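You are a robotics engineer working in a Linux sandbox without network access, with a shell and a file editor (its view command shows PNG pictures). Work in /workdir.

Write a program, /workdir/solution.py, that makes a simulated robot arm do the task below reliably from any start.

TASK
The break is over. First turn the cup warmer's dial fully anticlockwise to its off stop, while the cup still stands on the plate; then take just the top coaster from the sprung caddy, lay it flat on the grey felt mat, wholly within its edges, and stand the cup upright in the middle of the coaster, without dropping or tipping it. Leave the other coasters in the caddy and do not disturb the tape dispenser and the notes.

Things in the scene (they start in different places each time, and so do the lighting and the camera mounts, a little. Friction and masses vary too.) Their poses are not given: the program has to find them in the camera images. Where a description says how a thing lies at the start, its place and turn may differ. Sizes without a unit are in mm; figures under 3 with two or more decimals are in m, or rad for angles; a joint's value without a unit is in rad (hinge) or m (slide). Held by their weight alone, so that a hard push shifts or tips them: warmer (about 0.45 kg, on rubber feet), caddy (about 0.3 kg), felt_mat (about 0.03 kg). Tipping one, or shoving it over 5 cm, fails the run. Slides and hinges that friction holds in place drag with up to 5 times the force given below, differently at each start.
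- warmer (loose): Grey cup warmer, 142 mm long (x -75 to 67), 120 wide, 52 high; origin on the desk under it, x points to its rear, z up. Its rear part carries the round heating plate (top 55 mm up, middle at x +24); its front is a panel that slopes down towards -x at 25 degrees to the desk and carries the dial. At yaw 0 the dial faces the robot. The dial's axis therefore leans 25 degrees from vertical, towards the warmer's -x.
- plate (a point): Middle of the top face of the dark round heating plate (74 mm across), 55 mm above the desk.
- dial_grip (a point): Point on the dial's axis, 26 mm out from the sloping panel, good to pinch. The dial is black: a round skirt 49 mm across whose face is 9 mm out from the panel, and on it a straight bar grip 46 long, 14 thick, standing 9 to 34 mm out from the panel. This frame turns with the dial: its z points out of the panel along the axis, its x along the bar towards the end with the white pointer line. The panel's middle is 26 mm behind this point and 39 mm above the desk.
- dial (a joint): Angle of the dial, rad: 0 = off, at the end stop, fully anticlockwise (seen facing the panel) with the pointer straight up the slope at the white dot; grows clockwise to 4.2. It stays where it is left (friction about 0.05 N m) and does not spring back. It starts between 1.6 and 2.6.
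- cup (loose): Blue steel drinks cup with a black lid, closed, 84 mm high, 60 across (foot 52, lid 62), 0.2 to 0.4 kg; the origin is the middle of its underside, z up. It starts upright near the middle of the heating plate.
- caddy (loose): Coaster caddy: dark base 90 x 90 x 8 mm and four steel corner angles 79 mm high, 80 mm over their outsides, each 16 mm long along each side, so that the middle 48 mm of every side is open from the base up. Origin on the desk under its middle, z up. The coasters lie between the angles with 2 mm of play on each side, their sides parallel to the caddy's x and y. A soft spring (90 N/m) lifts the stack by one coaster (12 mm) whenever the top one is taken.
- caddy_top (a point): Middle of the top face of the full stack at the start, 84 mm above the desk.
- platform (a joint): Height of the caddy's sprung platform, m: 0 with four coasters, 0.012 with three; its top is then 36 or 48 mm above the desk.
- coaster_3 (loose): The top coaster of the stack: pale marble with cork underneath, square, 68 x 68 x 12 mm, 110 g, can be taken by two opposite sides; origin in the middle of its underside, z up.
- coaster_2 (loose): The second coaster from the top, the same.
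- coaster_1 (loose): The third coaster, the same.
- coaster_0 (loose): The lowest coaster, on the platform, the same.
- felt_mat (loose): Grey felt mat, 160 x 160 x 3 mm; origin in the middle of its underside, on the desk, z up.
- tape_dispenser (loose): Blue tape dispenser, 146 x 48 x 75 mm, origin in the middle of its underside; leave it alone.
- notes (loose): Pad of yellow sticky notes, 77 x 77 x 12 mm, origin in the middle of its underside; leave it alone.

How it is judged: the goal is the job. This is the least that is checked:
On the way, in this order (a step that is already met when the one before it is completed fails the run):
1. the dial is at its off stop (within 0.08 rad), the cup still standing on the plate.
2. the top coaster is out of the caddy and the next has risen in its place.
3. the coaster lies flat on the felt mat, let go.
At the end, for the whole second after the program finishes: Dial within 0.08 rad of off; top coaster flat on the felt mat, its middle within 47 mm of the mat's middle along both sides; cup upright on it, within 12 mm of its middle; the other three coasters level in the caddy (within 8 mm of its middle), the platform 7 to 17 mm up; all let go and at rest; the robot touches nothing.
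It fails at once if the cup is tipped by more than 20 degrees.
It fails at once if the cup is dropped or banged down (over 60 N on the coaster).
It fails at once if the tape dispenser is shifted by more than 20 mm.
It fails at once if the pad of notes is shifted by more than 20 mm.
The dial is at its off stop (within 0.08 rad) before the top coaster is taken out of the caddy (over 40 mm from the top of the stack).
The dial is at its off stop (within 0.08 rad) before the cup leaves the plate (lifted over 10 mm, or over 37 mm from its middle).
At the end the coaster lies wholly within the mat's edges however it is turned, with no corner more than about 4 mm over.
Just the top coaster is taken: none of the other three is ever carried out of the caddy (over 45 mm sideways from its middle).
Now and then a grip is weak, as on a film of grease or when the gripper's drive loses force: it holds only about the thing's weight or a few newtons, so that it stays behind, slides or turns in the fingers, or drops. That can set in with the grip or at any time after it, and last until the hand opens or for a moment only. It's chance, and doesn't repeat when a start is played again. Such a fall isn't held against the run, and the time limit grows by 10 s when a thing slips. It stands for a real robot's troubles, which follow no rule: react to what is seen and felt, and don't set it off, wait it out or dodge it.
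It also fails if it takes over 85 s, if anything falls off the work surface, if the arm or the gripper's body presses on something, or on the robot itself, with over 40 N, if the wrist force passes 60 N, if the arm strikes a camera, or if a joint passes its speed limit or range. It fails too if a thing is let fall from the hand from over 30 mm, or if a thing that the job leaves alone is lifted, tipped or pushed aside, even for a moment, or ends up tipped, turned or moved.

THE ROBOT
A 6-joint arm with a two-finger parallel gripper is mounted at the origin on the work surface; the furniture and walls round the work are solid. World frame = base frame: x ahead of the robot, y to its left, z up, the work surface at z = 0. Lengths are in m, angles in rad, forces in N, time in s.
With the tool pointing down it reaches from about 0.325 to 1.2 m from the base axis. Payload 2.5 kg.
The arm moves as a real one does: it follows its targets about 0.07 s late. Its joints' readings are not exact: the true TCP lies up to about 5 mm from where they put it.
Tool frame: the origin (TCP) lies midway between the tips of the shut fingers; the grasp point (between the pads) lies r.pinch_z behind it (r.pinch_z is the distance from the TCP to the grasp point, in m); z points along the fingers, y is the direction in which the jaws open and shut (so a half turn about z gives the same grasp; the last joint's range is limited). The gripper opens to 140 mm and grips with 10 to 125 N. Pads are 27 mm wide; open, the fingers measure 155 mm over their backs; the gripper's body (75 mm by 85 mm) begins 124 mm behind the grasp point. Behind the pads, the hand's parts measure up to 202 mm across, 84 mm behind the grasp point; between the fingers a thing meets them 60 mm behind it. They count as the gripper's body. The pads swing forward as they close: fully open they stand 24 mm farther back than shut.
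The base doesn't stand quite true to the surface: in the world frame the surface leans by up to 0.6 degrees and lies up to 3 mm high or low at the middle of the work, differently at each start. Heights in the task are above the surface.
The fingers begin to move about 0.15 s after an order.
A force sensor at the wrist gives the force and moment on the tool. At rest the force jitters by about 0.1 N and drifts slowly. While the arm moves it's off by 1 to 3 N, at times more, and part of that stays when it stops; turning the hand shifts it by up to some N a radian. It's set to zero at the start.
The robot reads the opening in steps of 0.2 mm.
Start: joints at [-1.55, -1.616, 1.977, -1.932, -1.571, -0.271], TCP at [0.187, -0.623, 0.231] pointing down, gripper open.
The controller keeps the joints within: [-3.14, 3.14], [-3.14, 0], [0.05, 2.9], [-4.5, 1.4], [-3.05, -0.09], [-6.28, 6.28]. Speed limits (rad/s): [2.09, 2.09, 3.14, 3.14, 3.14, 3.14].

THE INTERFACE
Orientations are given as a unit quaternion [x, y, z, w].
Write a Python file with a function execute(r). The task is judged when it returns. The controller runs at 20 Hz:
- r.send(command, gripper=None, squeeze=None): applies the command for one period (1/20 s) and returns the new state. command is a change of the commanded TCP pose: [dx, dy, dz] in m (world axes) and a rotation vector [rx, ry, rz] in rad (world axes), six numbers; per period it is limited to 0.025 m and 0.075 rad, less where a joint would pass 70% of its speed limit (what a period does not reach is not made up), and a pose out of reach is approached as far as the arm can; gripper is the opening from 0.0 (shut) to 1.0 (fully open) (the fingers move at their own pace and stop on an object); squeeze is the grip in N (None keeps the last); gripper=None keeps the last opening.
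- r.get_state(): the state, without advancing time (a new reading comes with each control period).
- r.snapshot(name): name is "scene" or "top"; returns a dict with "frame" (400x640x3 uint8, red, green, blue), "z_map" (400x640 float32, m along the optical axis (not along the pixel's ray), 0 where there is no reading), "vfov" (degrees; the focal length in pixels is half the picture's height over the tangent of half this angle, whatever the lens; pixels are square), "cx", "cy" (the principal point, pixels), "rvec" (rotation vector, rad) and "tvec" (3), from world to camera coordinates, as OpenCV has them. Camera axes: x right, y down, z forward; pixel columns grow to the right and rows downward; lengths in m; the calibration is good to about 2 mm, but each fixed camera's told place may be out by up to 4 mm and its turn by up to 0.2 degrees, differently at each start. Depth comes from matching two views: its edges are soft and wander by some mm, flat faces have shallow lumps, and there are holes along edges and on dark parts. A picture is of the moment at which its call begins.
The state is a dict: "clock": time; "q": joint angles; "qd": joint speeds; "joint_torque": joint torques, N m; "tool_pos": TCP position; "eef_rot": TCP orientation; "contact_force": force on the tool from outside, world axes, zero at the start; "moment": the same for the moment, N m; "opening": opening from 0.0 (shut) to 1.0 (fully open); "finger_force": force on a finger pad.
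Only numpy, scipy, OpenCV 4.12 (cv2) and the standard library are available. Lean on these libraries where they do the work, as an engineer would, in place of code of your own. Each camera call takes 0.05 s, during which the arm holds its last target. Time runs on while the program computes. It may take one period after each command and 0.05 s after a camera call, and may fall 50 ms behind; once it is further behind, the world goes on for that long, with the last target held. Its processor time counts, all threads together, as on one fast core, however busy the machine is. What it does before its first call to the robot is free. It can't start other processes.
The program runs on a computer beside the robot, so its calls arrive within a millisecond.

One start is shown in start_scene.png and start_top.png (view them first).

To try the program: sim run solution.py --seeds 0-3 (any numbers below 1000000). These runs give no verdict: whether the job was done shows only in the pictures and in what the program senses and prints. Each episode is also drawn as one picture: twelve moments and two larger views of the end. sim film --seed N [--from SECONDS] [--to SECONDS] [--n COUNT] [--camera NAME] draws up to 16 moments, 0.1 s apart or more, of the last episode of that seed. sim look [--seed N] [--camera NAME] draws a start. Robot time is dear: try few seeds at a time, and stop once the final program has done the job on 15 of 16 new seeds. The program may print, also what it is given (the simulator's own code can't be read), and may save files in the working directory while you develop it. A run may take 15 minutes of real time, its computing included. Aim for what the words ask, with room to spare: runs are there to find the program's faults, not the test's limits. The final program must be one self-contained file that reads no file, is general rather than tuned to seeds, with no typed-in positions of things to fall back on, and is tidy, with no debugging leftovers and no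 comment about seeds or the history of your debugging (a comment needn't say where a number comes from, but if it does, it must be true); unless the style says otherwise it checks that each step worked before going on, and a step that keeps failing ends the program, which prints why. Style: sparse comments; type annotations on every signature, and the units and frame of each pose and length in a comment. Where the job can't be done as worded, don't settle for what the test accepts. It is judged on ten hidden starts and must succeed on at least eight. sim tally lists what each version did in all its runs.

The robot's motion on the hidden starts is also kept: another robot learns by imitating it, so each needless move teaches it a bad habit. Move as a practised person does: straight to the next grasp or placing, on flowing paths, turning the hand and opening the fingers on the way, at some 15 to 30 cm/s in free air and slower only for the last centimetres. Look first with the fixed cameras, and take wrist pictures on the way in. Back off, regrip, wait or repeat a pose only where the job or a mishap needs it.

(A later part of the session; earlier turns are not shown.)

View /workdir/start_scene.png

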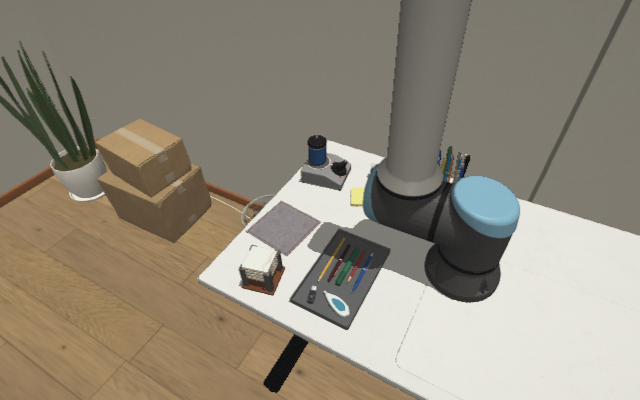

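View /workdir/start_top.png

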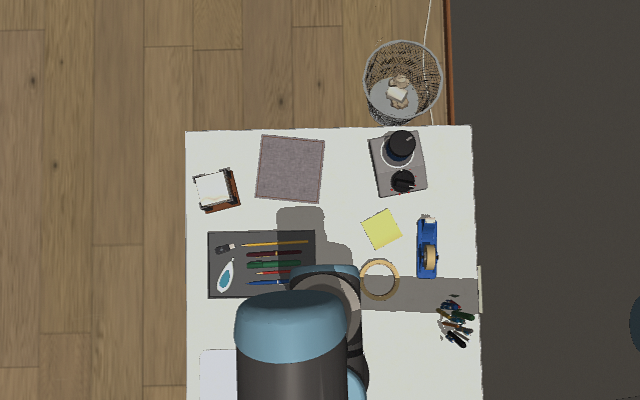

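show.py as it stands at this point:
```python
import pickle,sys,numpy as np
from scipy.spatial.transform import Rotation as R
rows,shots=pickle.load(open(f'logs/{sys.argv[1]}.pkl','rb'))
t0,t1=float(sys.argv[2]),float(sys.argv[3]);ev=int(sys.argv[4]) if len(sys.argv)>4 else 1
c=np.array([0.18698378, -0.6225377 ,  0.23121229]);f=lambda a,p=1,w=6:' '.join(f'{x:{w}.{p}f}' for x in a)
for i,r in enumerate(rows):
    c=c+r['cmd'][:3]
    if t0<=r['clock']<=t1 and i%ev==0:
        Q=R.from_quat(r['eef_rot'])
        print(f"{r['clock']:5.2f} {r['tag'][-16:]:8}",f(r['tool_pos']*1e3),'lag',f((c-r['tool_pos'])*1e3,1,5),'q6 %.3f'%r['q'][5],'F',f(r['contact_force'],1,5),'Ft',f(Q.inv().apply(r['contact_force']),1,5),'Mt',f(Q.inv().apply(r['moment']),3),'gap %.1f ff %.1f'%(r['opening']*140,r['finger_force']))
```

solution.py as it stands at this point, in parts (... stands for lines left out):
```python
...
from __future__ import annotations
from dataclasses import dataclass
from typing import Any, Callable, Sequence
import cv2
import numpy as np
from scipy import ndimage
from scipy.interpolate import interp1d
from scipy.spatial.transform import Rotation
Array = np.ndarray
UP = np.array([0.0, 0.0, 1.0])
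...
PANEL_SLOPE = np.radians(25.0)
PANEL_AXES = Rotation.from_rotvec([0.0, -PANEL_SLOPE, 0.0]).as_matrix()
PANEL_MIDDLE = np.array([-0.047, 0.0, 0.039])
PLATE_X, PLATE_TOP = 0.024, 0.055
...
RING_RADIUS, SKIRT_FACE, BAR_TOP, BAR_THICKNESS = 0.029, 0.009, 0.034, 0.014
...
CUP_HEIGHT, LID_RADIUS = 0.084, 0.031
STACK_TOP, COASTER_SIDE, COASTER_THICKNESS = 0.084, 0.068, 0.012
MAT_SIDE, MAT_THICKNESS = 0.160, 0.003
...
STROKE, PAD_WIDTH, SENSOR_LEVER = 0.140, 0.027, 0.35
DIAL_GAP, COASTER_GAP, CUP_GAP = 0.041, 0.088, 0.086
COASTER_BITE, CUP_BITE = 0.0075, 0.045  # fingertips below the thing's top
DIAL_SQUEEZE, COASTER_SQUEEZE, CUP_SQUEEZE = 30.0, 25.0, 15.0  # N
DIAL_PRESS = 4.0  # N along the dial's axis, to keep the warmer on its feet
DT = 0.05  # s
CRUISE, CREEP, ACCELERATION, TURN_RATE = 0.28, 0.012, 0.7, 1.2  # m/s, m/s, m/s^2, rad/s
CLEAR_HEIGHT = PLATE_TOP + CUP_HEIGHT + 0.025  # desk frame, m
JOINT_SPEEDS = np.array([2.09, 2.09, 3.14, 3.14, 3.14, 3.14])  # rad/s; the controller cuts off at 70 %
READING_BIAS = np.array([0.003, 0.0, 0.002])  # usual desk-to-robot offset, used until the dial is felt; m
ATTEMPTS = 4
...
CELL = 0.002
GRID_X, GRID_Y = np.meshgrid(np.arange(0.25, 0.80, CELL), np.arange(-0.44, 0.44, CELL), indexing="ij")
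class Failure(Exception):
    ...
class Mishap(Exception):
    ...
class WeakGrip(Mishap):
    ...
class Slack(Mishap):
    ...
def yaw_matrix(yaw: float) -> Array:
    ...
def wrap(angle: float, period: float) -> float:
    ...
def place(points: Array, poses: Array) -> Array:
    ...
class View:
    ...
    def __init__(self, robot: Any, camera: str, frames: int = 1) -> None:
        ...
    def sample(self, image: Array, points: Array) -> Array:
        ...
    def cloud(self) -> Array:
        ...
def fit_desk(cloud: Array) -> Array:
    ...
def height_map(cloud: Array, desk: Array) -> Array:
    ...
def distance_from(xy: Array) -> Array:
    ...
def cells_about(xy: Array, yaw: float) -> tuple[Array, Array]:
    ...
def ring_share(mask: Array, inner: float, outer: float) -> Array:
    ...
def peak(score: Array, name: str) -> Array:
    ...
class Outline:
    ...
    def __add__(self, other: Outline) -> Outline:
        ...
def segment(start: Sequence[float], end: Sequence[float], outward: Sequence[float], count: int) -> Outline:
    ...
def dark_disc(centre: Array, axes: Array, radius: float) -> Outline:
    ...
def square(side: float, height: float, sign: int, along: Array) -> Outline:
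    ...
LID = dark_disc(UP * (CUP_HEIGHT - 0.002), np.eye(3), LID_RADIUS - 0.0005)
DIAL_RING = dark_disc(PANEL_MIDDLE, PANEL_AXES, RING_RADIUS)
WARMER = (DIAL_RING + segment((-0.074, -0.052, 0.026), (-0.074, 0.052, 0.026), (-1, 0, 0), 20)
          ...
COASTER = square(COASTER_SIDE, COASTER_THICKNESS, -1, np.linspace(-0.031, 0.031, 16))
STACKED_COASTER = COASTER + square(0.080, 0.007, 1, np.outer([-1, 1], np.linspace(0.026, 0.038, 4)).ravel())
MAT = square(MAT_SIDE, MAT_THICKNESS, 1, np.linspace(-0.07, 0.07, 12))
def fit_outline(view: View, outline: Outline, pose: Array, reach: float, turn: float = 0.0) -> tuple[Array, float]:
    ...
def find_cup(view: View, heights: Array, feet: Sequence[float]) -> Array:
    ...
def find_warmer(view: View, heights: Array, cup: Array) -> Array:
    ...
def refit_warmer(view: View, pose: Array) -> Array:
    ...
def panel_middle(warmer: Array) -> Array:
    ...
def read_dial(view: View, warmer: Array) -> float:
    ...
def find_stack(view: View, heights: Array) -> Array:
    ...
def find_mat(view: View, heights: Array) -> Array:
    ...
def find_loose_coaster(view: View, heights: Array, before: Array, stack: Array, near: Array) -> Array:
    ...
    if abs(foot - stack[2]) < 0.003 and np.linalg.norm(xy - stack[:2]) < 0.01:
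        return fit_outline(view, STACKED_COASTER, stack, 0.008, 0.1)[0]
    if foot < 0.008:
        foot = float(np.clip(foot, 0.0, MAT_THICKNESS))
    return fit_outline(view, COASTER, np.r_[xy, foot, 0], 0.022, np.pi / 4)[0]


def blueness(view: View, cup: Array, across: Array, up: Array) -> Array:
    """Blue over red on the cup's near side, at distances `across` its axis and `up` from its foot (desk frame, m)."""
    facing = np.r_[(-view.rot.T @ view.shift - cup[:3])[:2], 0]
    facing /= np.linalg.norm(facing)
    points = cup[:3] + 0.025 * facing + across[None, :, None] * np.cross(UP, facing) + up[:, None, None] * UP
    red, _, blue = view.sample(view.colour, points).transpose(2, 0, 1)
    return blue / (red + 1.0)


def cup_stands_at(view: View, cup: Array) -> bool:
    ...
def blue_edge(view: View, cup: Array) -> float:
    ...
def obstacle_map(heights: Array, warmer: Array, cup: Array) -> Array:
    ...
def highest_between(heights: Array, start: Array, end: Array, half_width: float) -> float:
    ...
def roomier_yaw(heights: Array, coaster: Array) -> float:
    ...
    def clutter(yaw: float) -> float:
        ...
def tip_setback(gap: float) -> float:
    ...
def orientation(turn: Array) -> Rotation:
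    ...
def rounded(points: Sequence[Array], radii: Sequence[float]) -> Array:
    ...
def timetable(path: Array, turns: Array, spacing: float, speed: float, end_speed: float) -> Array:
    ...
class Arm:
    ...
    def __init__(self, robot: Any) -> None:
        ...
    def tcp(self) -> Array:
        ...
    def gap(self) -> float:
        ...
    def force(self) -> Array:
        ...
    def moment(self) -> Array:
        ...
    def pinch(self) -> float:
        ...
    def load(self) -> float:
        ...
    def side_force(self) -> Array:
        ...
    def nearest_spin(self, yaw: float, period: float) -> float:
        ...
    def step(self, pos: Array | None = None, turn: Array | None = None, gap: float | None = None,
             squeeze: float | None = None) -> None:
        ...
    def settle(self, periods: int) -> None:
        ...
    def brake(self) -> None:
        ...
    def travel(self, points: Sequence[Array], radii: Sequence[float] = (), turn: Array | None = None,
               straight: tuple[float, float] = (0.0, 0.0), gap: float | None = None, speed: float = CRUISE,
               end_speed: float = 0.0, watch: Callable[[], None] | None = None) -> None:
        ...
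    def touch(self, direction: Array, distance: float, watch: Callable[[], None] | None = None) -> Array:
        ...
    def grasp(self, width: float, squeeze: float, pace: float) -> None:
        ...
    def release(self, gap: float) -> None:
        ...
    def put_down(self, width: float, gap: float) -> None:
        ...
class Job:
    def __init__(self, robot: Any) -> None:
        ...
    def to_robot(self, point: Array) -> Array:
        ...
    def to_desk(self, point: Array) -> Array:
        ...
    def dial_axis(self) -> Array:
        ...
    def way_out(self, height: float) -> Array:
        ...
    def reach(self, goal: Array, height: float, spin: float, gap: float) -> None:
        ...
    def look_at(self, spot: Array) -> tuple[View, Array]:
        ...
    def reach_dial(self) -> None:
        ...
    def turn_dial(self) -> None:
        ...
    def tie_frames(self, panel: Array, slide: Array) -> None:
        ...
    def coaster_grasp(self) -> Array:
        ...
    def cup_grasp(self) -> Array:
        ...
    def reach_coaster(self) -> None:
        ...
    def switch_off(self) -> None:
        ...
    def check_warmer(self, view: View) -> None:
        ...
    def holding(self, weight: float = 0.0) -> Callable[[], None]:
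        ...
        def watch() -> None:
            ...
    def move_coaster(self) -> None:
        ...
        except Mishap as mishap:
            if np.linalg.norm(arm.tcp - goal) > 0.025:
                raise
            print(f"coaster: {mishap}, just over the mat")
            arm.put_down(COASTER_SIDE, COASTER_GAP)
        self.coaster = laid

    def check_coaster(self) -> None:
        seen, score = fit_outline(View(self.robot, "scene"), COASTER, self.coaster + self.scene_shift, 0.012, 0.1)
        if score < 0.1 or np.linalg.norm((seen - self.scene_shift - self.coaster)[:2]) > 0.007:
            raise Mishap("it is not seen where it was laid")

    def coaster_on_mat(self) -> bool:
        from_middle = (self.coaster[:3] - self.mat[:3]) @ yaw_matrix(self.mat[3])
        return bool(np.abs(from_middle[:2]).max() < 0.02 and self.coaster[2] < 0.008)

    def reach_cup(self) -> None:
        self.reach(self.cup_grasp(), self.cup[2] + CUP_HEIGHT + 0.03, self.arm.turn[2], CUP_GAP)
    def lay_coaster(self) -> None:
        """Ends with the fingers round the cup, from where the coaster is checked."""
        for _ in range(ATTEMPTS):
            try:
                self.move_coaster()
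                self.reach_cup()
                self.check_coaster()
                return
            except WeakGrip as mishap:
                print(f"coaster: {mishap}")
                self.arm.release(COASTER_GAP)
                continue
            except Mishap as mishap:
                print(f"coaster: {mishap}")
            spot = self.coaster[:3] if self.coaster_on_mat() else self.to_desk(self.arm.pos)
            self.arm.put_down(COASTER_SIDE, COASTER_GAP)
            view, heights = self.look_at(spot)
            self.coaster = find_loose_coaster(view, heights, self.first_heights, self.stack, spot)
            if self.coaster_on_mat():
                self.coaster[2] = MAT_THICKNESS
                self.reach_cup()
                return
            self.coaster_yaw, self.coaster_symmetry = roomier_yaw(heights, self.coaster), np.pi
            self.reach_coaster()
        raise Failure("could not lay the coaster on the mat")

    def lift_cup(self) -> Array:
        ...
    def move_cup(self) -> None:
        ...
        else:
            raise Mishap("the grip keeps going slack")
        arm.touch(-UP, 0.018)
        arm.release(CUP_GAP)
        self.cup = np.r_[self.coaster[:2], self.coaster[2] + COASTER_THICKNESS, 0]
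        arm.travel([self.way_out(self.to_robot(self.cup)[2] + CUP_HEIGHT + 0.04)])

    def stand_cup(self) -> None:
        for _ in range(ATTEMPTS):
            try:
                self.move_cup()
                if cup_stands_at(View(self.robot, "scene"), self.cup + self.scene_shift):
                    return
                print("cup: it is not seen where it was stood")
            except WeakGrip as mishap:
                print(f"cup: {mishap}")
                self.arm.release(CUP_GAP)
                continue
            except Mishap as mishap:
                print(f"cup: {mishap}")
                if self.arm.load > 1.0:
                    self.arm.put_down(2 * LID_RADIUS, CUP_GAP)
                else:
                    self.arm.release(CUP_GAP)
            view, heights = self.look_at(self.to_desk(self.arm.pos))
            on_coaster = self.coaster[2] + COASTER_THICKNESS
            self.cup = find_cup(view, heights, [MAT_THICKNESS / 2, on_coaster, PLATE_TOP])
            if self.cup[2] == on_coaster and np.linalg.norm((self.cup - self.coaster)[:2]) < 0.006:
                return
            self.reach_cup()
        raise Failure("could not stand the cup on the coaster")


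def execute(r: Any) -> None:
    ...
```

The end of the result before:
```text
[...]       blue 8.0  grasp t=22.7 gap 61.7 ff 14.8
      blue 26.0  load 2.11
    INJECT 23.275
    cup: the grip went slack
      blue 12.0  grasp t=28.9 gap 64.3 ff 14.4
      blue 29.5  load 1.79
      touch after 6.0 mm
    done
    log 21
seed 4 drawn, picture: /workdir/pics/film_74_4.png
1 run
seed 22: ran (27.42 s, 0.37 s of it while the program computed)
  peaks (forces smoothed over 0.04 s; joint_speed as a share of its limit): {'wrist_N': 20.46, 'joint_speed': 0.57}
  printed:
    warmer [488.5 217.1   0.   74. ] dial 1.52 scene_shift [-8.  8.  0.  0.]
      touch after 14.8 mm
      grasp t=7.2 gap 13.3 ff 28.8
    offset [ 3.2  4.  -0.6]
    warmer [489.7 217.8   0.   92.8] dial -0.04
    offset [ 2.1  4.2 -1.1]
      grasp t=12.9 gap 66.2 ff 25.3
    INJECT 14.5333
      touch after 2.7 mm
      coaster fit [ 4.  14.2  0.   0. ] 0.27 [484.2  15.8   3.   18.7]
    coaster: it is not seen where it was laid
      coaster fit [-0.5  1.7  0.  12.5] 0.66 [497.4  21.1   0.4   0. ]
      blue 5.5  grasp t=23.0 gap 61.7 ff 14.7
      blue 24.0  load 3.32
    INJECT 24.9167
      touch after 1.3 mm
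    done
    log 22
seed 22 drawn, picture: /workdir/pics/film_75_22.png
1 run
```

```bash
cd /workdir; python3 show.py 22 14.4 15.4| cut -c1-6,23-;python3 show.py 21 28.2 30 2| cut -c1-6,23-; python3 - <<'E'
import pickle,cv2,numpy as np
o=[]
for k in (21,22):
    rows,shots=pickle.load(open(f'logs/{k}.pkl','rb'))
    t=[s for s in shots if s[1]=='top'];sc=[s for s in shots if s[1]=='scene']
    o.append(np.hstack([cv2.resize(s[2]['frame'][y:y+170,x:x+200,::-1],None,fx=3,fy=3,interpolation=cv2.INTER_CUBIC) for s,x,y in ((t[-1],250,90),(sc[-3 if k==21 else 1],200,120),(sc[-1],200,120))]))
cv2.imwrite('D.png',np.vstack(o))
E
```

View /workdir/D.png

```text
14.43 .8   12.2   23.7 lag   0.4  -0.2  -6.0 q6 -0.354 F   0.7   0.2  -2.4 Ft   0.7  -0.2   2.4 Mt -0.001 -0.012  0.024 gap 66.2 ff 25.6
14.48 .9   12.2   18.7 lag   0.4  -0.2  -3.9 q6 -0.354 F   0.8   0.1  -2.1 Ft   0.8  -0.1   2.1 Mt -0.012  0.013  0.016 gap 66.2 ff 25.6
14.53 .8   12.2   15.2 lag   0.5  -0.2  -2.1 q6 -0.354 F   0.3  -0.3  -2.4 Ft   0.3   0.3   2.4 Mt  0.004 -0.006  0.026 gap 66.2 ff 25.6
14.58 8   12.1   13.4 lag   0.4  -0.1  -0.8 q6 -0.354 F   0.6  -0.1  -1.5 Ft   0.6   0.1   1.5 Mt  0.012 -0.002  0.017 gap 66.2 ff 25.6
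14.63 9   12.1   12.4 lag   0.3  -0.1  -0.5 q6 -0.354 F   0.9  -0.4  -1.5 Ft   0.8   0.4   1.5 Mt  0.012  0.019  0.024 gap 66.2 ff 25.6
14.68 0   12.1   11.9 lag   0.2  -0.1  -0.5 q6 -0.354 F   0.6  -0.2  -1.2 Ft   0.6   0.2   1.2 Mt  0.008  0.012  0.022 gap 66.2 ff 25.6
14.73 1   12.0   11.4 lag   0.1  -0.0  -0.6 q6 -0.354 F   0.4  -0.1   0.1 Ft   0.4   0.1  -0.1 Mt -0.002  0.021  0.025 gap 70.7 ff 0.0
14.78 2   12.0   10.8 lag   0.0  -0.0  -0.7 q6 -0.354 F   0.4  -0.5   0.1 Ft   0.3   0.5  -0.1 Mt -0.025 -0.004  0.019 gap 71.1 ff 0.0
14.83 4   12.0   10.5 lag  -0.2   0.1  -0.9 q6 -0.354 F  -4.8   1.6  19.8 Ft  -4.8  -1.7 -19.8 Mt  0.696 -1.938  0.027 gap 65.0 ff 23.0
14.88 9   11.8   10.5 lag  -0.6   0.2   0.2 q6 -0.354 F  -4.2   1.3  17.6 Ft  -4.2  -1.4 -17.6 Mt  0.719 -1.672  0.027 gap 64.7 ff 22.8
14.93 4.7   11.9   10.8 lag  -0.5   0.1  -0.1 q6 -0.354 F   1.0  -0.4   3.5 Ft   1.0   0.4  -3.5 Mt  0.046  0.246  0.024 gap 64.2 ff 24.3
14.98 4.8   11.7   11.0 lag  -0.5   0.3  -0.4 q6 -0.354 F  -0.7  -5.2  15.0 Ft  -0.7   5.2 -15.0 Mt -1.399 -0.362  0.004 gap 63.3 ff 8.2
15.03 5.3   11.5   11.4 lag  -1.0   0.5  -0.8 q6 -0.354 F   0.8  -3.1  12.3 Ft   0.8   3.2 -12.3 Mt -0.727 -0.091  0.003 gap 63.0 ff 5.9
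15.08 4.8   11.8   11.1 lag  -0.6   0.3  -0.4 q6 -0.354 F   0.2   0.2   0.0 Ft   0.2  -0.2  -0.0 Mt  0.019 -0.026  0.033 gap 72.9 ff 0.0
15.13 4.4   12.0   10.8 lag  -0.1   0.1  -0.1 q6 -0.354 F   0.6  -0.0   0.1 Ft   0.6   0.0  -0.1 Mt  0.007 -0.027  0.018 gap 85.3 ff 0.0
15.18 .2   12.0   10.8 lag   0.1  -0.0   1.1 q6 -0.354 F   1.1  -0.3  -0.6 Ft   1.1   0.3   0.6 Mt  0.002 -0.011  0.026 gap 87.9 ff 0.0
15.23 .1   12.0   11.8 lag   0.1  -0.0   2.4 q6 -0.354 F   0.6  -0.5  -0.8 Ft   0.6   0.5   0.8 Mt  0.001  0.001  0.028 gap 88.0 ff 0.0
15.28 .0   12.1   13.8 lag   0.2  -0.1   4.5 q6 -0.354 F   0.6  -0.2  -1.6 Ft   0.6   0.2   1.6 Mt  0.001 -0.016  0.018 gap 88.0 ff 0.0
15.33 .9   12.1   17.5 lag   0.3  -0.1   6.8 q6 -0.354 F   0.0   0.1  -1.4 Ft   0.0  -0.1   1.4 Mt -0.001 -0.012  0.033 gap 88.0 ff 0.0
15.38 .9   12.1   23.1 lag   0.4  -0.1   8.9 q6 -0.354 F   0.6   0.2  -0.8 Ft   0.6  -0.2   0.8 Mt  0.007 -0.002  0.021 gap 88.0 ff 0.0
28.24 .8 -126.7  104.3 lag   0.3  -0.1  -5.4 q6 -0.573 F   1.0  -0.0  -0.9 Ft   1.0   0.0   0.9 Mt -0.018  0.033 -0.014 gap 86.0 ff 0.0
28.34 .8 -126.7   97.0 lag   0.3  -0.2  -1.6 q6 -0.573 F   1.5  -1.1  -0.5 Ft   1.5   1.1   0.5 Mt -0.013  0.043 -0.022 gap 86.0 ff 0.0
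28.49 0 -126.8   95.2 lag   0.1  -0.1   0.2 q6 -0.573 F   1.4  -0.7   0.2 Ft   1.4   0.6  -0.2 Mt -0.018  0.025 -0.018 gap 86.0 ff 0.0
28.59 1 -126.8   95.3 lag   0.0  -0.0   0.0 q6 -0.573 F   1.5  -0.6   0.2 Ft   1.5   0.6  -0.2 Mt -0.023  0.049 -0.017 gap 86.0 ff 0.0
28.69 1 -126.8   95.4 lag  -0.0  -0.0   0.0 q6 -0.573 F   1.4  -0.8   0.3 Ft   1.4   0.8  -0.3 Mt -0.029  0.042 -0.011 gap 78.1 ff 0.0
28.79 1 -126.8   95.4 lag  -0.0  -0.0   0.0 q6 -0.573 F   1.6  -0.7   0.1 Ft   1.6   0.7  -0.1 Mt -0.019  0.055 -0.027 gap 70.2 ff 0.0
28.89 3 -127.0   95.6 lag  -0.2   0.1  -0.2 q6 -0.573 F   1.1   0.0   3.7 Ft   1.1  -0.0  -3.7 Mt  0.216 -0.044 -0.008 gap 64.3 ff 14.3
28.99 .3 -126.9   95.7 lag  -0.2   0.1   0.5 q6 -0.573 F   1.1  -0.5   1.3 Ft   1.1   0.5  -1.3 Mt -0.018 -0.007 -0.013 gap 64.2 ff 14.5
29.09 .8 -126.6   97.8 lag   0.3  -0.2   4.2 q6 -0.573 F   1.3  -0.3  -3.4 Ft   1.3   0.3   3.4 Mt  0.025  0.018 -0.016 gap 64.2 ff 14.9
29.19 .8 -126.6  105.3 lag   0.3  -0.2   5.2 q6 -0.573 F   0.9  -0.3  -1.4 Ft   1.0   0.3   1.4 Mt  0.002  0.028 -0.017 gap 64.2 ff 15.0
29.29 .1 -126.8  111.8 lag  -0.0   0.0   1.5 q6 -0.573 F   1.6  -1.1  -1.0 Ft   1.6   1.1   1.0 Mt -0.020  0.043 -0.019 gap 64.2 ff 15.0
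29.39 .1 -126.8  113.4 lag  -0.0   0.0  -0.0 q6 -0.573 F   1.4  -0.5  -2.0 Ft   1.5   0.5   2.0 Mt -0.017  0.032 -0.018 gap 64.2 ff 15.0
29.54 .8 -125.6  113.2 lag  -0.2   2.0   0.1 q6 -0.571 F   1.6  -1.2  -2.3 Ft   1.7   1.2   2.3 Mt -0.136  0.069 -0.008 gap 64.2 ff 15.0
29.64 .9 -120.1  113.2 lag  -0.9   6.1   0.2 q6 -0.563 F   2.2  -1.8  -2.7 Ft   2.2   1.8   2.7 Mt -0.239  0.071 -0.021 gap 64.2 ff 15.0
29.74 .8 -108.0  113.2 lag  -1.6  10.1   0.2 q6 -0.544 F   1.7  -2.1  -1.7 Ft   1.7   2.1   1.7 Mt -0.234  0.080 -0.022 gap 64.2 ff 15.0
29.84 .8  -89.6  113.2 lag  -2.0  12.5   0.2 q6 -0.514 F   1.6  -2.2  -1.3 Ft   1.7   2.2   1.3 Mt -0.079  0.061 -0.020 gap 64.2 ff 15.0
29.94 .2  -68.7  113.2 lag  -2.0  12.6   0.2 q6 -0.480 F   2.3  -0.8  -2.0 Ft   2.3   0.8   2.0 Mt -0.013  0.027 -0.016 gap 64.2 ff 15.0
```

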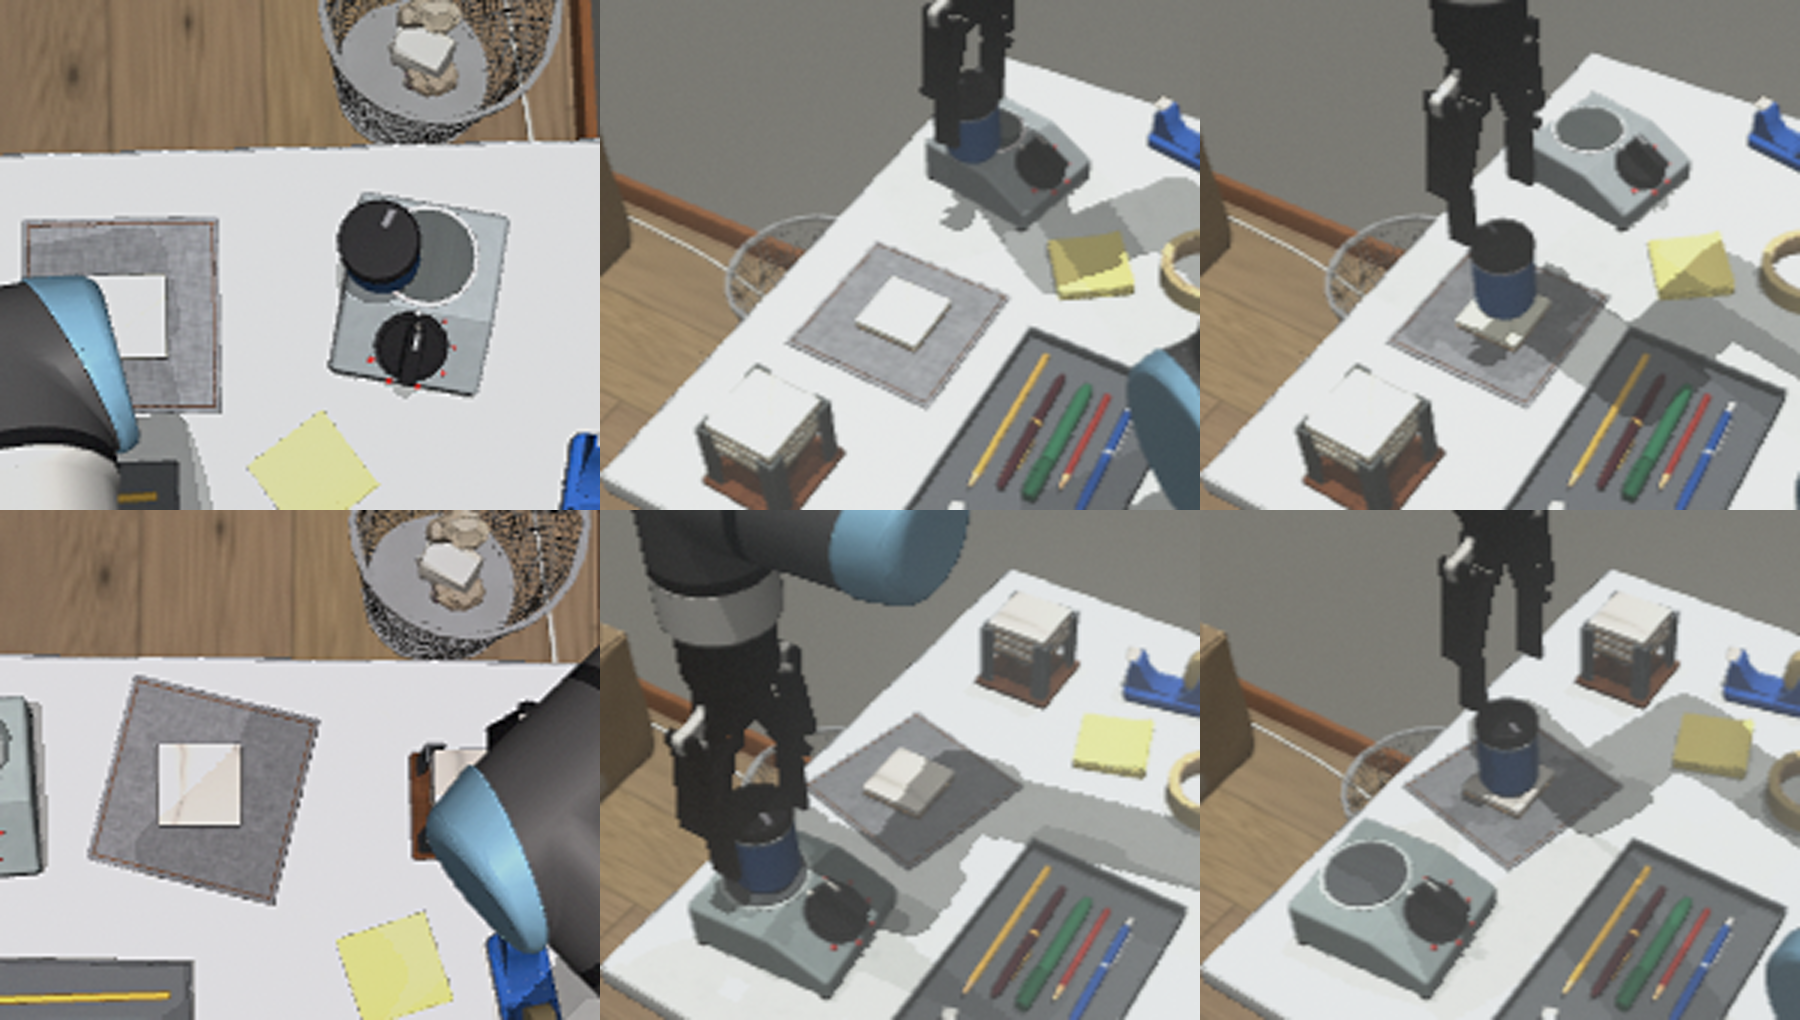

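```bash
cd /workdir; cat > off3.py <<'E'
from solution import *
import pickle
class R:
    def __init__(s,sh,st): s.sh=list(sh);s.st=st
    def snapshot(s,n): return s.sh.pop(0)[2]
    def get_state(s): return s.st
def contrast(v,p):
    out=[]
    for inner in (0.028,):
        a=np.linspace(-.022,.022,9)
        i=v.sample(v.shade,place(square(2*.027,.012,0,a).points,p[None]))[0]
        o=v.sample(v.shade,place(square(2*.05,0.,0,a).points,p[None]))[0]
        out=np.median((i-o).reshape(4,-1),axis=1)
    return out.round(2)
for k in (3,5,6,7,8,9,10,11,12,13,18,22):
    rows,shots=pickle.load(open(f'logs/{k}.pkl','rb'))
    j=Job(R(shots,rows[0]));sc=[s for s in shots if s[1]=='scene']
    v=View(R([sc[1]],0),'scene');v0=View(R([sc[0]],0),'scene')
    p=np.r_[j.mat[:2],.003,j.stack[3]]+j.scene_shift
    f=lambda v,d:'%.2f'%fit_outline(v,COASTER,p+d,.002)[1]
    print(k,f(v,0),'absent',f(v0,0),'off',[f(v,np.array([x,y,0,0])) for x,y in((.015,0),(-.015,0),(0,.015),(0,-.015))],contrast(v,p),contrast(v0,p),contrast(v,p+[.015,0,0,0]))
E
python3 off3.py
```

```text
3 0.33 absent 0.00 off ['0.13', '0.13', '0.15', '0.16'] [0.4  0.41 0.44 0.45] [ 0.01 -0.01 -0.02 -0.01] [0.   0.4  0.55 0.4 ]
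5 0.35 absent 0.00 off ['0.16', '0.15', '0.00', '0.15'] [0.2  0.29 0.34 0.3 ] [-0.   -0.01 -0.   -0.01] [ 0.03 -0.12  0.37  0.21]
6 0.26 absent 0.00 off ['0.12', '0.11', '0.10', '0.01'] [0.31 0.31 0.46 0.29] [-0.    0.02  0.01 -0.01] [-0.    0.3   0.3   0.29]
7 0.38 absent 0.01 off ['0.12', '0.00', '-0.00', '0.14'] [0.44 0.49 0.49 0.48] [-0.02  0.01  0.02  0.02] [0.1  0.07 0.48 0.8 ]
8 0.40 absent 0.00 off ['0.16', '0.17', '0.15', '0.18'] [0.45 0.46 0.47 0.4 ] [-0.01  0.01  0.01  0.01] [0.   0.45 0.53 0.45]
9 0.29 absent 0.01 off ['0.13', '0.13', '0.11', '0.13'] [0.37 0.4  0.38 0.36] [-0.    0.01  0.    0.01] [0.01 0.39 0.41 0.36]
10 0.34 absent 0.00 off ['0.14', '0.14', '0.14', '0.16'] [0.38 0.37 0.4  0.3 ] [-0.01 -0.02 -0.   -0.01] [0.   0.38 0.63 0.35]
11 0.38 absent 0.00 off ['0.15', '0.15', '0.16', '0.18'] [0.46 0.47 0.43 0.37] [ 0.02  0.03 -0.02  0.  ] [-0.08  0.46  0.48  0.34]
12 0.32 absent 0.00 off ['0.11', '0.11', '0.14', '0.16'] [0.43 0.41 0.42 0.28] [ 0.   -0.01  0.   -0.01] [0.   0.41 0.57 0.31]
13 0.37 absent 0.01 off ['0.16', '0.15', '0.16', '0.17'] [0.36 0.36 0.37 0.38] [ 0.02 -0.01  0.02  0.02] [0.01 0.35 0.69 0.38]
18 0.35 absent 0.00 off ['0.14', '0.13', '0.14', '0.15'] [0.36 0.39 0.39 0.22] [ 0.01  0.02 -0.03  0.02] [0.   0.42 0.61 0.37]
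22 0.11 absent 0.00 off ['0.00', '-0.00', '0.27', '0.08'] [0.39 0.4  0.31 0.02] [-0.01  0.01 -0.   -0.  ] [0.02 0.42 0.35 0.01]
```

```bash
cd /workdir; python3 - <<'E'
s=open('solution.py').read()
def rep(a,b):
    global s
    assert s.count(a)==1,a
    s=s.replace(a,b)
def between(a,b,new):
    global s
    i=s.index(a);j=s.index(b,i);s=s[:i]+new+s[j:]
between("    def check_coaster","    def coaster_on_mat","")
rep('''                self.check_coaster()
                return
''','''                if coaster_lies_at(View(self.robot, "scene"), self.coaster + self.scene_shift):
                    return
                print("coaster: it is not seen where it was laid")
''')
rep('''def blueness''','''def coaster_lies_at(view: View, coaster: Array) -> bool:
    """Whether it shows lighter than the mat along three sides at this pose; a shadow's edge may spoil the fourth."""
    along = np.linspace(-0.022, 0.022, 9)
    inside, outside = (view.sample(view.shade, place(square(side, height, 0, along).points, coaster[None]))
                       for side, height in ((0.054, COASTER_THICKNESS), (0.1, 0.0)))
    return bool(np.sum(np.median((inside - outside).reshape(4, -1), axis=1) > 0.08) >= 3)


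def blueness''')
between("    def stand_cup","            except WeakGrip",'''    def stand_cup(self) -> None:
        """A cup that has been dropped may hang askew in the fingers, so it is then checked from above."""
        dropped = False
        for _ in range(ATTEMPTS):
            try:
                self.move_cup()
                if not dropped and cup_stands_at(View(self.robot, "scene"), self.cup + self.scene_shift):
                    return
''')
rep('''            on_coaster = self.coaster[2] + COASTER_THICKNESS
''','''            dropped, on_coaster = True, self.coaster[2] + COASTER_THICKNESS
''')
rep("[:2]) < 0.006:","[:2]) < 0.007:")
rep('''                    return
            except WeakGrip as mishap:
                print(f"cup''','''                    return
            except WeakGrip as mishap:
                print(f"cup''')
open('solution.py','w').write(s)
E
awk 'length>120{print FILENAME": "FNR}' solution.py; sed -n '/^class Job/,$p' solution.py
```

```text
solution.py: 208
solution.py: 591
class Job:
    def __init__(self, robot: Any) -> None:
        self.robot = robot
        top, scene = View(robot, "top", 2), View(robot, "scene")
        cloud = top.cloud()
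        self.desk = fit_desk(cloud)
        self.first_heights = height_map(cloud, self.desk)
        self.cup = find_cup(top, self.first_heights, [PLATE_TOP])
        self.warmer = find_warmer(top, self.first_heights, self.cup)
        self.dial = read_dial(top, self.warmer)
        self.stack = find_stack(top, self.first_heights)
        self.mat = find_mat(top, self.first_heights)
        self.obstacles = obstacle_map(self.first_heights, self.warmer, self.cup)
        self.coaster = self.stack
        self.coaster_yaw, self.coaster_symmetry = self.stack[3], np.pi / 2
        # From the desk frame to the same place as the scene camera gives it, m.
        self.scene_shift = fit_outline(scene, MAT, self.mat, 0.014)[0] - self.mat
        self.lean = (self.desk[:2] + fit_desk(scene.cloud())[:2]) / 2
        self.offset = READING_BIAS + 0.4 * self.scene_shift[:3]  # desk frame to robot frame, m
        self.skirt = self.axis_point = np.zeros(3)  # TCP on the dial's skirt, and a point of its axis; robot frame, m
        self.drags = [0.25]  # torque that the dial took to turn, N m
        self.track: list[tuple[Array, Array, float]] = []  # TCP (robot frame, m), its axes and the dial's angle (rad)
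        self.arm = Arm(robot)

    def to_robot(self, point: Array) -> Array:
        """From the desk frame to the robot frame, m."""
        return point[:3] + self.offset + UP * ((point[:2] - self.mat[:2]) @ self.lean)

    def to_desk(self, point: Array) -> Array:
        """From the robot frame to the desk frame, m."""
        return 2 * point - self.to_robot(point)

    @property
    def dial_axis(self) -> Array:
        return yaw_matrix(self.warmer[3]) @ PANEL_AXES[:, 2]

    def way_out(self, height: float) -> Array:
        """The point (robot frame, m) that the hand reaches by backing along its fingers to a height (robot frame, m)."""
        back = -self.arm.rot.apply(UP)
        return self.arm.pos + back * max(height - self.arm.pos[2], 0.005) / back[2]

    def reach(self, goal: Array, height: float, spin: float, gap: float) -> None:
        """Go over at `height` (desk frame, m) and straight down to `goal` (robot frame, m), the jaws at `gap` (m)."""
        over = np.r_[goal[:2], height + self.offset[2]]
        self.arm.travel([self.way_out(over[2]), over, goal], [0.09, over[2] - goal[2] - 0.03],
                        np.array([0.0, 0.0, spin]), (0.04, 0.04), gap)

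    def look_at(self, spot: Array) -> tuple[View, Array]:
        """Move the arm off the top camera's view of `spot` (desk frame, m); returns that view and its height map."""
        side = spot[1] - 0.26 if spot[1] > -0.05 else spot[1] + 0.38
        aside = self.to_robot(np.array([self.mat[0], side, CLEAR_HEIGHT + 0.02]))
        self.arm.travel([self.way_out(aside[2]), aside], [0.05], np.array([0.0, 0.0, self.arm.turn[2]]), (0.04, 0.0))
        view = View(self.robot, "top", 4)
        return view, height_map(view.cloud(), self.desk)

    def reach_dial(self) -> None:
        arm, axis = self.arm, self.dial_axis
        panel = self.to_robot(panel_middle(self.warmer))
        points, radii = [panel + axis * 0.16, panel + axis * (SKIRT_FACE + 0.01)], [0.09]
        if np.linalg.norm(points[0] - arm.pos) > 0.2:
            swing = (arm.pos + points[0]) / 2
            swing[:2] *= (np.linalg.norm(arm.pos[:2]) + np.linalg.norm(panel[:2])) / 2 / np.linalg.norm(swing[:2])
            swing[2] = max(arm.pos[2], points[0][2])
            points, radii = [swing, *points], [0.3, *radii]
        lean = -PANEL_SLOPE * yaw_matrix(self.warmer[3])[:2, 1]
        turn = np.r_[lean, arm.nearest_spin(self.warmer[3] - self.dial, np.pi)]
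        arm.travel(points, radii, turn, (0.05, 0.06), DIAL_GAP, end_speed=CREEP)
        self.skirt, self.track = arm.touch(-axis, 0.024), []
        arm.travel([arm.pos + axis * 0.004])

    def turn_dial(self) -> None:
        """Pinch the bar and turn it to the stop, letting the dial guide the hand round its true axis."""
        arm, axis = self.arm, self.dial_axis
        arm.settle(2)
        arm.grasp(BAR_THICKNESS, DIAL_SQUEEZE, 0.0015)
        held, rate, track = arm.gap, 0.0, self.track
        orbit = np.zeros(3)  # the hand's travel for each radian turned; tool frame, m
        while self.dial > -0.3:
            rate = min(rate + 0.006, 0.06, max(0.01, 0.25 * (self.dial - 0.02)))
            side = arm.side_force
            push = side + axis * ((arm.force - arm.free_force) @ axis - DIAL_PRESS)
            orbit += 4e-5 * arm.rot.inv().apply(side)
            give = np.clip(1.8e-5 * push + rate * arm.rot.apply(orbit), -0.001, 0.001)
            arm.step(arm.pos + give, arm.turn + UP * rate)
            self.dial -= rate
            if arm.gap > held + 0.002:
                lag = (arm.gap - held) / PAD_WIDTH
                self.dial += lag
                arm.travel([arm.pos], turn=arm.turn - UP * lag, gap=DIAL_GAP)
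                raise WeakGrip("the bar turned in the fingers")
            track.append((arm.tcp, Rotation.from_quat(arm.state["eef_rot"]).as_matrix(), self.dial))
            drag = -(arm.moment - arm.free_moment) @ axis
            if drag > 0.8 or (self.dial < 0.2 and drag > np.median(self.drags[-25:]) + 0.13):
                break
            self.drags.append(drag)
        arm.step(turn=arm.turn - UP * rate, gap=DIAL_GAP)
        if self.dial > 0.2:
            raise Mishap("the dial jammed before its stop")
        self.axis_point = arm.tcp
        if track[0][2] - self.dial > 0.8:
            terms = np.vstack([np.c_[np.eye(3), rot[:, :2]] for _, rot, _ in track])
            self.axis_point = np.linalg.lstsq(terms, np.concatenate([tcp for tcp, _, _ in track]), rcond=None)[0][:3]
        self.dial = 0.0

    def tie_frames(self, panel: Array, slide: Array) -> None:
        """Match the dial as felt to `panel`, where it was seen before the warmer slid by `slide` (desk frame, m)."""
        axis, felt = self.dial_axis, self.axis_point - slide
        felt = felt + axis * ((self.skirt - felt) @ axis + tip_setback(DIAL_GAP) - SKIRT_FACE)
        self.offset = self.offset + felt - self.to_robot(panel)

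    def coaster_grasp(self) -> Array:
        """TCP for holding the coaster; robot frame, m."""
        return self.to_robot(self.coaster) + UP * (COASTER_THICKNESS - COASTER_BITE - tip_setback(COASTER_SIDE - 0.002))

    def cup_grasp(self) -> Array:
        """TCP for holding the cup; robot frame, m."""
        return self.to_robot(self.cup) + UP * (CUP_HEIGHT - CUP_BITE - tip_setback(2 * LID_RADIUS))

    def reach_coaster(self) -> None:
        spin = self.arm.nearest_spin(self.coaster_yaw, self.coaster_symmetry)
        self.reach(self.coaster_grasp(), CLEAR_HEIGHT, spin, COASTER_GAP)

    def switch_off(self) -> None:
        """Ends with the fingers round the top coaster, from where the dial is checked."""
        at_dial = False
        for _ in range(ATTEMPTS):
            try:
                if not at_dial:
                    self.reach_dial()
                self.turn_dial()
            except Mishap as mishap:
                print(f"dial: {mishap}")
                self.arm.release(DIAL_GAP)
                at_dial = isinstance(mishap, WeakGrip)
                if not at_dial:
                    self.check_warmer(self.look_at(self.warmer)[0])
                continue
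            self.arm.release(DIAL_GAP)
            panel = panel_middle(self.warmer)
            self.tie_frames(panel, np.zeros(3))
            self.reach_coaster()
            self.check_warmer(View(self.robot, "top"))
            self.tie_frames(panel, panel_middle(self.warmer) - panel)
            if self.dial < 0.1:
                return
            print(f"dial: still at {self.dial:.2f} rad")
            self.arm.travel([self.way_out(CLEAR_HEIGHT)])
            at_dial = False
        raise Failure("could not turn the dial off")

    def check_warmer(self, view: View) -> None:
        self.warmer = refit_warmer(view, self.warmer)
        self.dial = read_dial(view, self.warmer)
        self.cup = fit_outline(view, LID, self.cup, 0.01)[0]

    def holding(self, weight: float = 0.0) -> Callable[[], None]:
        """A watch that stops the arm if the thing now held leaves the fingers or, given its weight (N), goes slack."""
        arm = self.arm
        held, pinch, taken, loads = arm.gap, arm.pinch, arm.tcp, [weight] * 3

        def watch() -> None:
            loads.append(arm.load)
            if arm.gap < held - 0.0015 and arm.pinch < 1.0:
                stayed = not weight and np.linalg.norm(arm.tcp - taken) < 0.02
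                arm.brake()
                raise WeakGrip("it stayed behind") if stayed else Mishap("it slipped out")
            if weight and (arm.pinch < 0.5 * pinch - 1.0 or np.mean(loads[-4:]) < 0.2 * weight):
                arm.brake()
                raise Slack("the grip went slack")
        return watch

    def move_coaster(self) -> None:
        arm = self.arm
        if np.linalg.norm(self.coaster_grasp() - arm.pos) > 0.0015:
            arm.travel([self.coaster_grasp()])
        arm.settle(1)
        arm.grasp(COASTER_SIDE, COASTER_SQUEEZE, 0.004)
        watch = self.holding()
        laid = np.r_[self.mat[:2], MAT_THICKNESS, arm.turn[2]]
        goal = self.to_robot(laid) + UP * (arm.pos[2] - self.to_robot(self.coaster)[2])
        obstacles = np.where(distance_from(self.cup) < LID_RADIUS, self.cup[2] + CUP_HEIGHT, self.obstacles)
        clear = highest_between(obstacles, self.coaster, laid, 0.06) + 0.022
        lifted = arm.pos + UP * max(clear - self.coaster[2], 0.036)
        try:
            arm.travel([lifted, np.r_[goal[:2], lifted[2]], goal + UP * 0.01], [0.014, 0.08], end_speed=CREEP,
                       watch=watch)
            arm.touch(-UP, 0.02, watch)
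            arm.release(COASTER_GAP)
        except Mishap as mishap:
            if np.linalg.norm(arm.tcp - goal) > 0.025:
                raise
            print(f"coaster: {mishap}, just over the mat")
            arm.put_down(COASTER_SIDE, COASTER_GAP)
        self.coaster = laid

    def coaster_on_mat(self) -> bool:
        from_middle = (self.coaster[:3] - self.mat[:3]) @ yaw_matrix(self.mat[3])
        return bool(np.abs(from_middle[:2]).max() < 0.02 and self.coaster[2] < 0.008)

    def reach_cup(self) -> None:
        self.reach(self.cup_grasp(), self.cup[2] + CUP_HEIGHT + 0.03, self.arm.turn[2], CUP_GAP)

    def lay_coaster(self) -> None:
        """Ends with the fingers round the cup, from where the coaster is checked."""
        for _ in range(ATTEMPTS):
            try:
                self.move_coaster()
                self.reach_cup()
                if coaster_lies_at(View(self.robot, "scene"), self.coaster + self.scene_shift):
                    return
                print("coaster: it is not seen where it was laid")
            except WeakGrip as mishap:
                print(f"coaster: {mishap}")
                self.arm.release(COASTER_GAP)
                continue
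            except Mishap as mishap:
                print(f"coaster: {mishap}")
            spot = self.coaster[:3] if self.coaster_on_mat() else self.to_desk(self.arm.pos)
            self.arm.put_down(COASTER_SIDE, COASTER_GAP)
            view, heights = self.look_at(spot)
            self.coaster = find_loose_coaster(view, heights, self.first_heights, self.stack, spot)
            if self.coaster_on_mat():
                self.coaster[2] = MAT_THICKNESS
                self.reach_cup()
                return
            self.coaster_yaw, self.coaster_symmetry = roomier_yaw(heights, self.coaster), np.pi
            self.reach_coaster()
        raise Failure("could not lay the coaster on the mat")

    def lift_cup(self) -> Array:
        """Returns the TCP (robot frame, m) at which the cup, as now held, stands on the coaster."""
        arm = self.arm
        if np.linalg.norm(self.cup_grasp() - arm.pos) > 0.0015:
            arm.travel([self.cup_grasp()])
            arm.settle(3)
        # Glare on the lens can only raise the edge that is seen.
        standing = np.fmin(blue_edge(View(self.robot, "scene"), self.cup + self.scene_shift), 0.003)
        arm.settle(1)
        arm.grasp(2 * LID_RADIUS, CUP_SQUEEZE, 0.004)
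        goal = self.to_robot(self.coaster) + UP * (COASTER_THICKNESS + arm.pos[2] - self.to_robot(self.cup)[2])
        top = highest_between(self.obstacles, self.cup, self.coaster, LID_RADIUS + 0.015)
        lift = max(top, self.cup[2], self.coaster[2] + COASTER_THICKNESS) + 0.018 - self.cup[2]
        arm.travel([arm.pos + UP * lift], watch=self.holding())
        arm.settle(2)
        risen = blue_edge(View(self.robot, "scene"), self.cup + self.scene_shift) - standing
        if arm.load < 1.0 or risen < lift - 0.007:
            if risen > 0.003:
                arm.travel([arm.pos - UP * min(risen, lift)], speed=0.03)
            raise WeakGrip("it slid in the fingers")
        return goal

    def move_cup(self) -> None:
        arm = self.arm
        goal = self.lift_cup()
        weight = arm.load
        for _ in range(ATTEMPTS):
            try:
                arm.travel([np.r_[goal[:2], arm.pos[2]], goal + UP * 0.008], [0.04], speed=0.22, end_speed=CREEP,
                           watch=self.holding(weight))
                break
            except Slack:
                arm.settle(2)
                if arm.load < 0.5 * weight:
                    raise
        else:
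            raise Mishap("the grip keeps going slack")
        arm.touch(-UP, 0.018)
        arm.release(CUP_GAP)
        self.cup = np.r_[self.coaster[:2], self.coaster[2] + COASTER_THICKNESS, 0]
        arm.travel([self.way_out(self.to_robot(self.cup)[2] + CUP_HEIGHT + 0.04)])

    def stand_cup(self) -> None:
        """A cup that has been dropped may hang askew in the fingers, so it is then checked from above."""
        dropped = False
        for _ in range(ATTEMPTS):
            try:
                self.move_cup()
                if not dropped and cup_stands_at(View(self.robot, "scene"), self.cup + self.scene_shift):
                    return
            except WeakGrip as mishap:
                print(f"cup: {mishap}")
                self.arm.release(CUP_GAP)
                continue
            except Mishap as mishap:
                print(f"cup: {mishap}")
                if self.arm.load > 1.0:
                    self.arm.put_down(2 * LID_RADIUS, CUP_GAP)
                else:
                    self.arm.release(CUP_GAP)
            view, heights = self.look_at(self.to_desk(self.arm.pos))
            dropped, on_coaster = True, self.coaster[2] + COASTER_THICKNESS
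            self.cup = find_cup(view, heights, [MAT_THICKNESS / 2, on_coaster, PLATE_TOP])
            if self.cup[2] == on_coaster and np.linalg.norm((self.cup - self.coaster)[:2]) < 0.007:
                return
            self.reach_cup()
        raise Failure("could not stand the cup on the coaster")


def execute(r: Any) -> None:
    try:
        job = Job(r)
        job.switch_off()
        job.lay_coaster()
        job.stand_cup()
    except (Failure, Mishap) as reason:
        print(f"stopped: {reason}")
    else:
        print("done")
```

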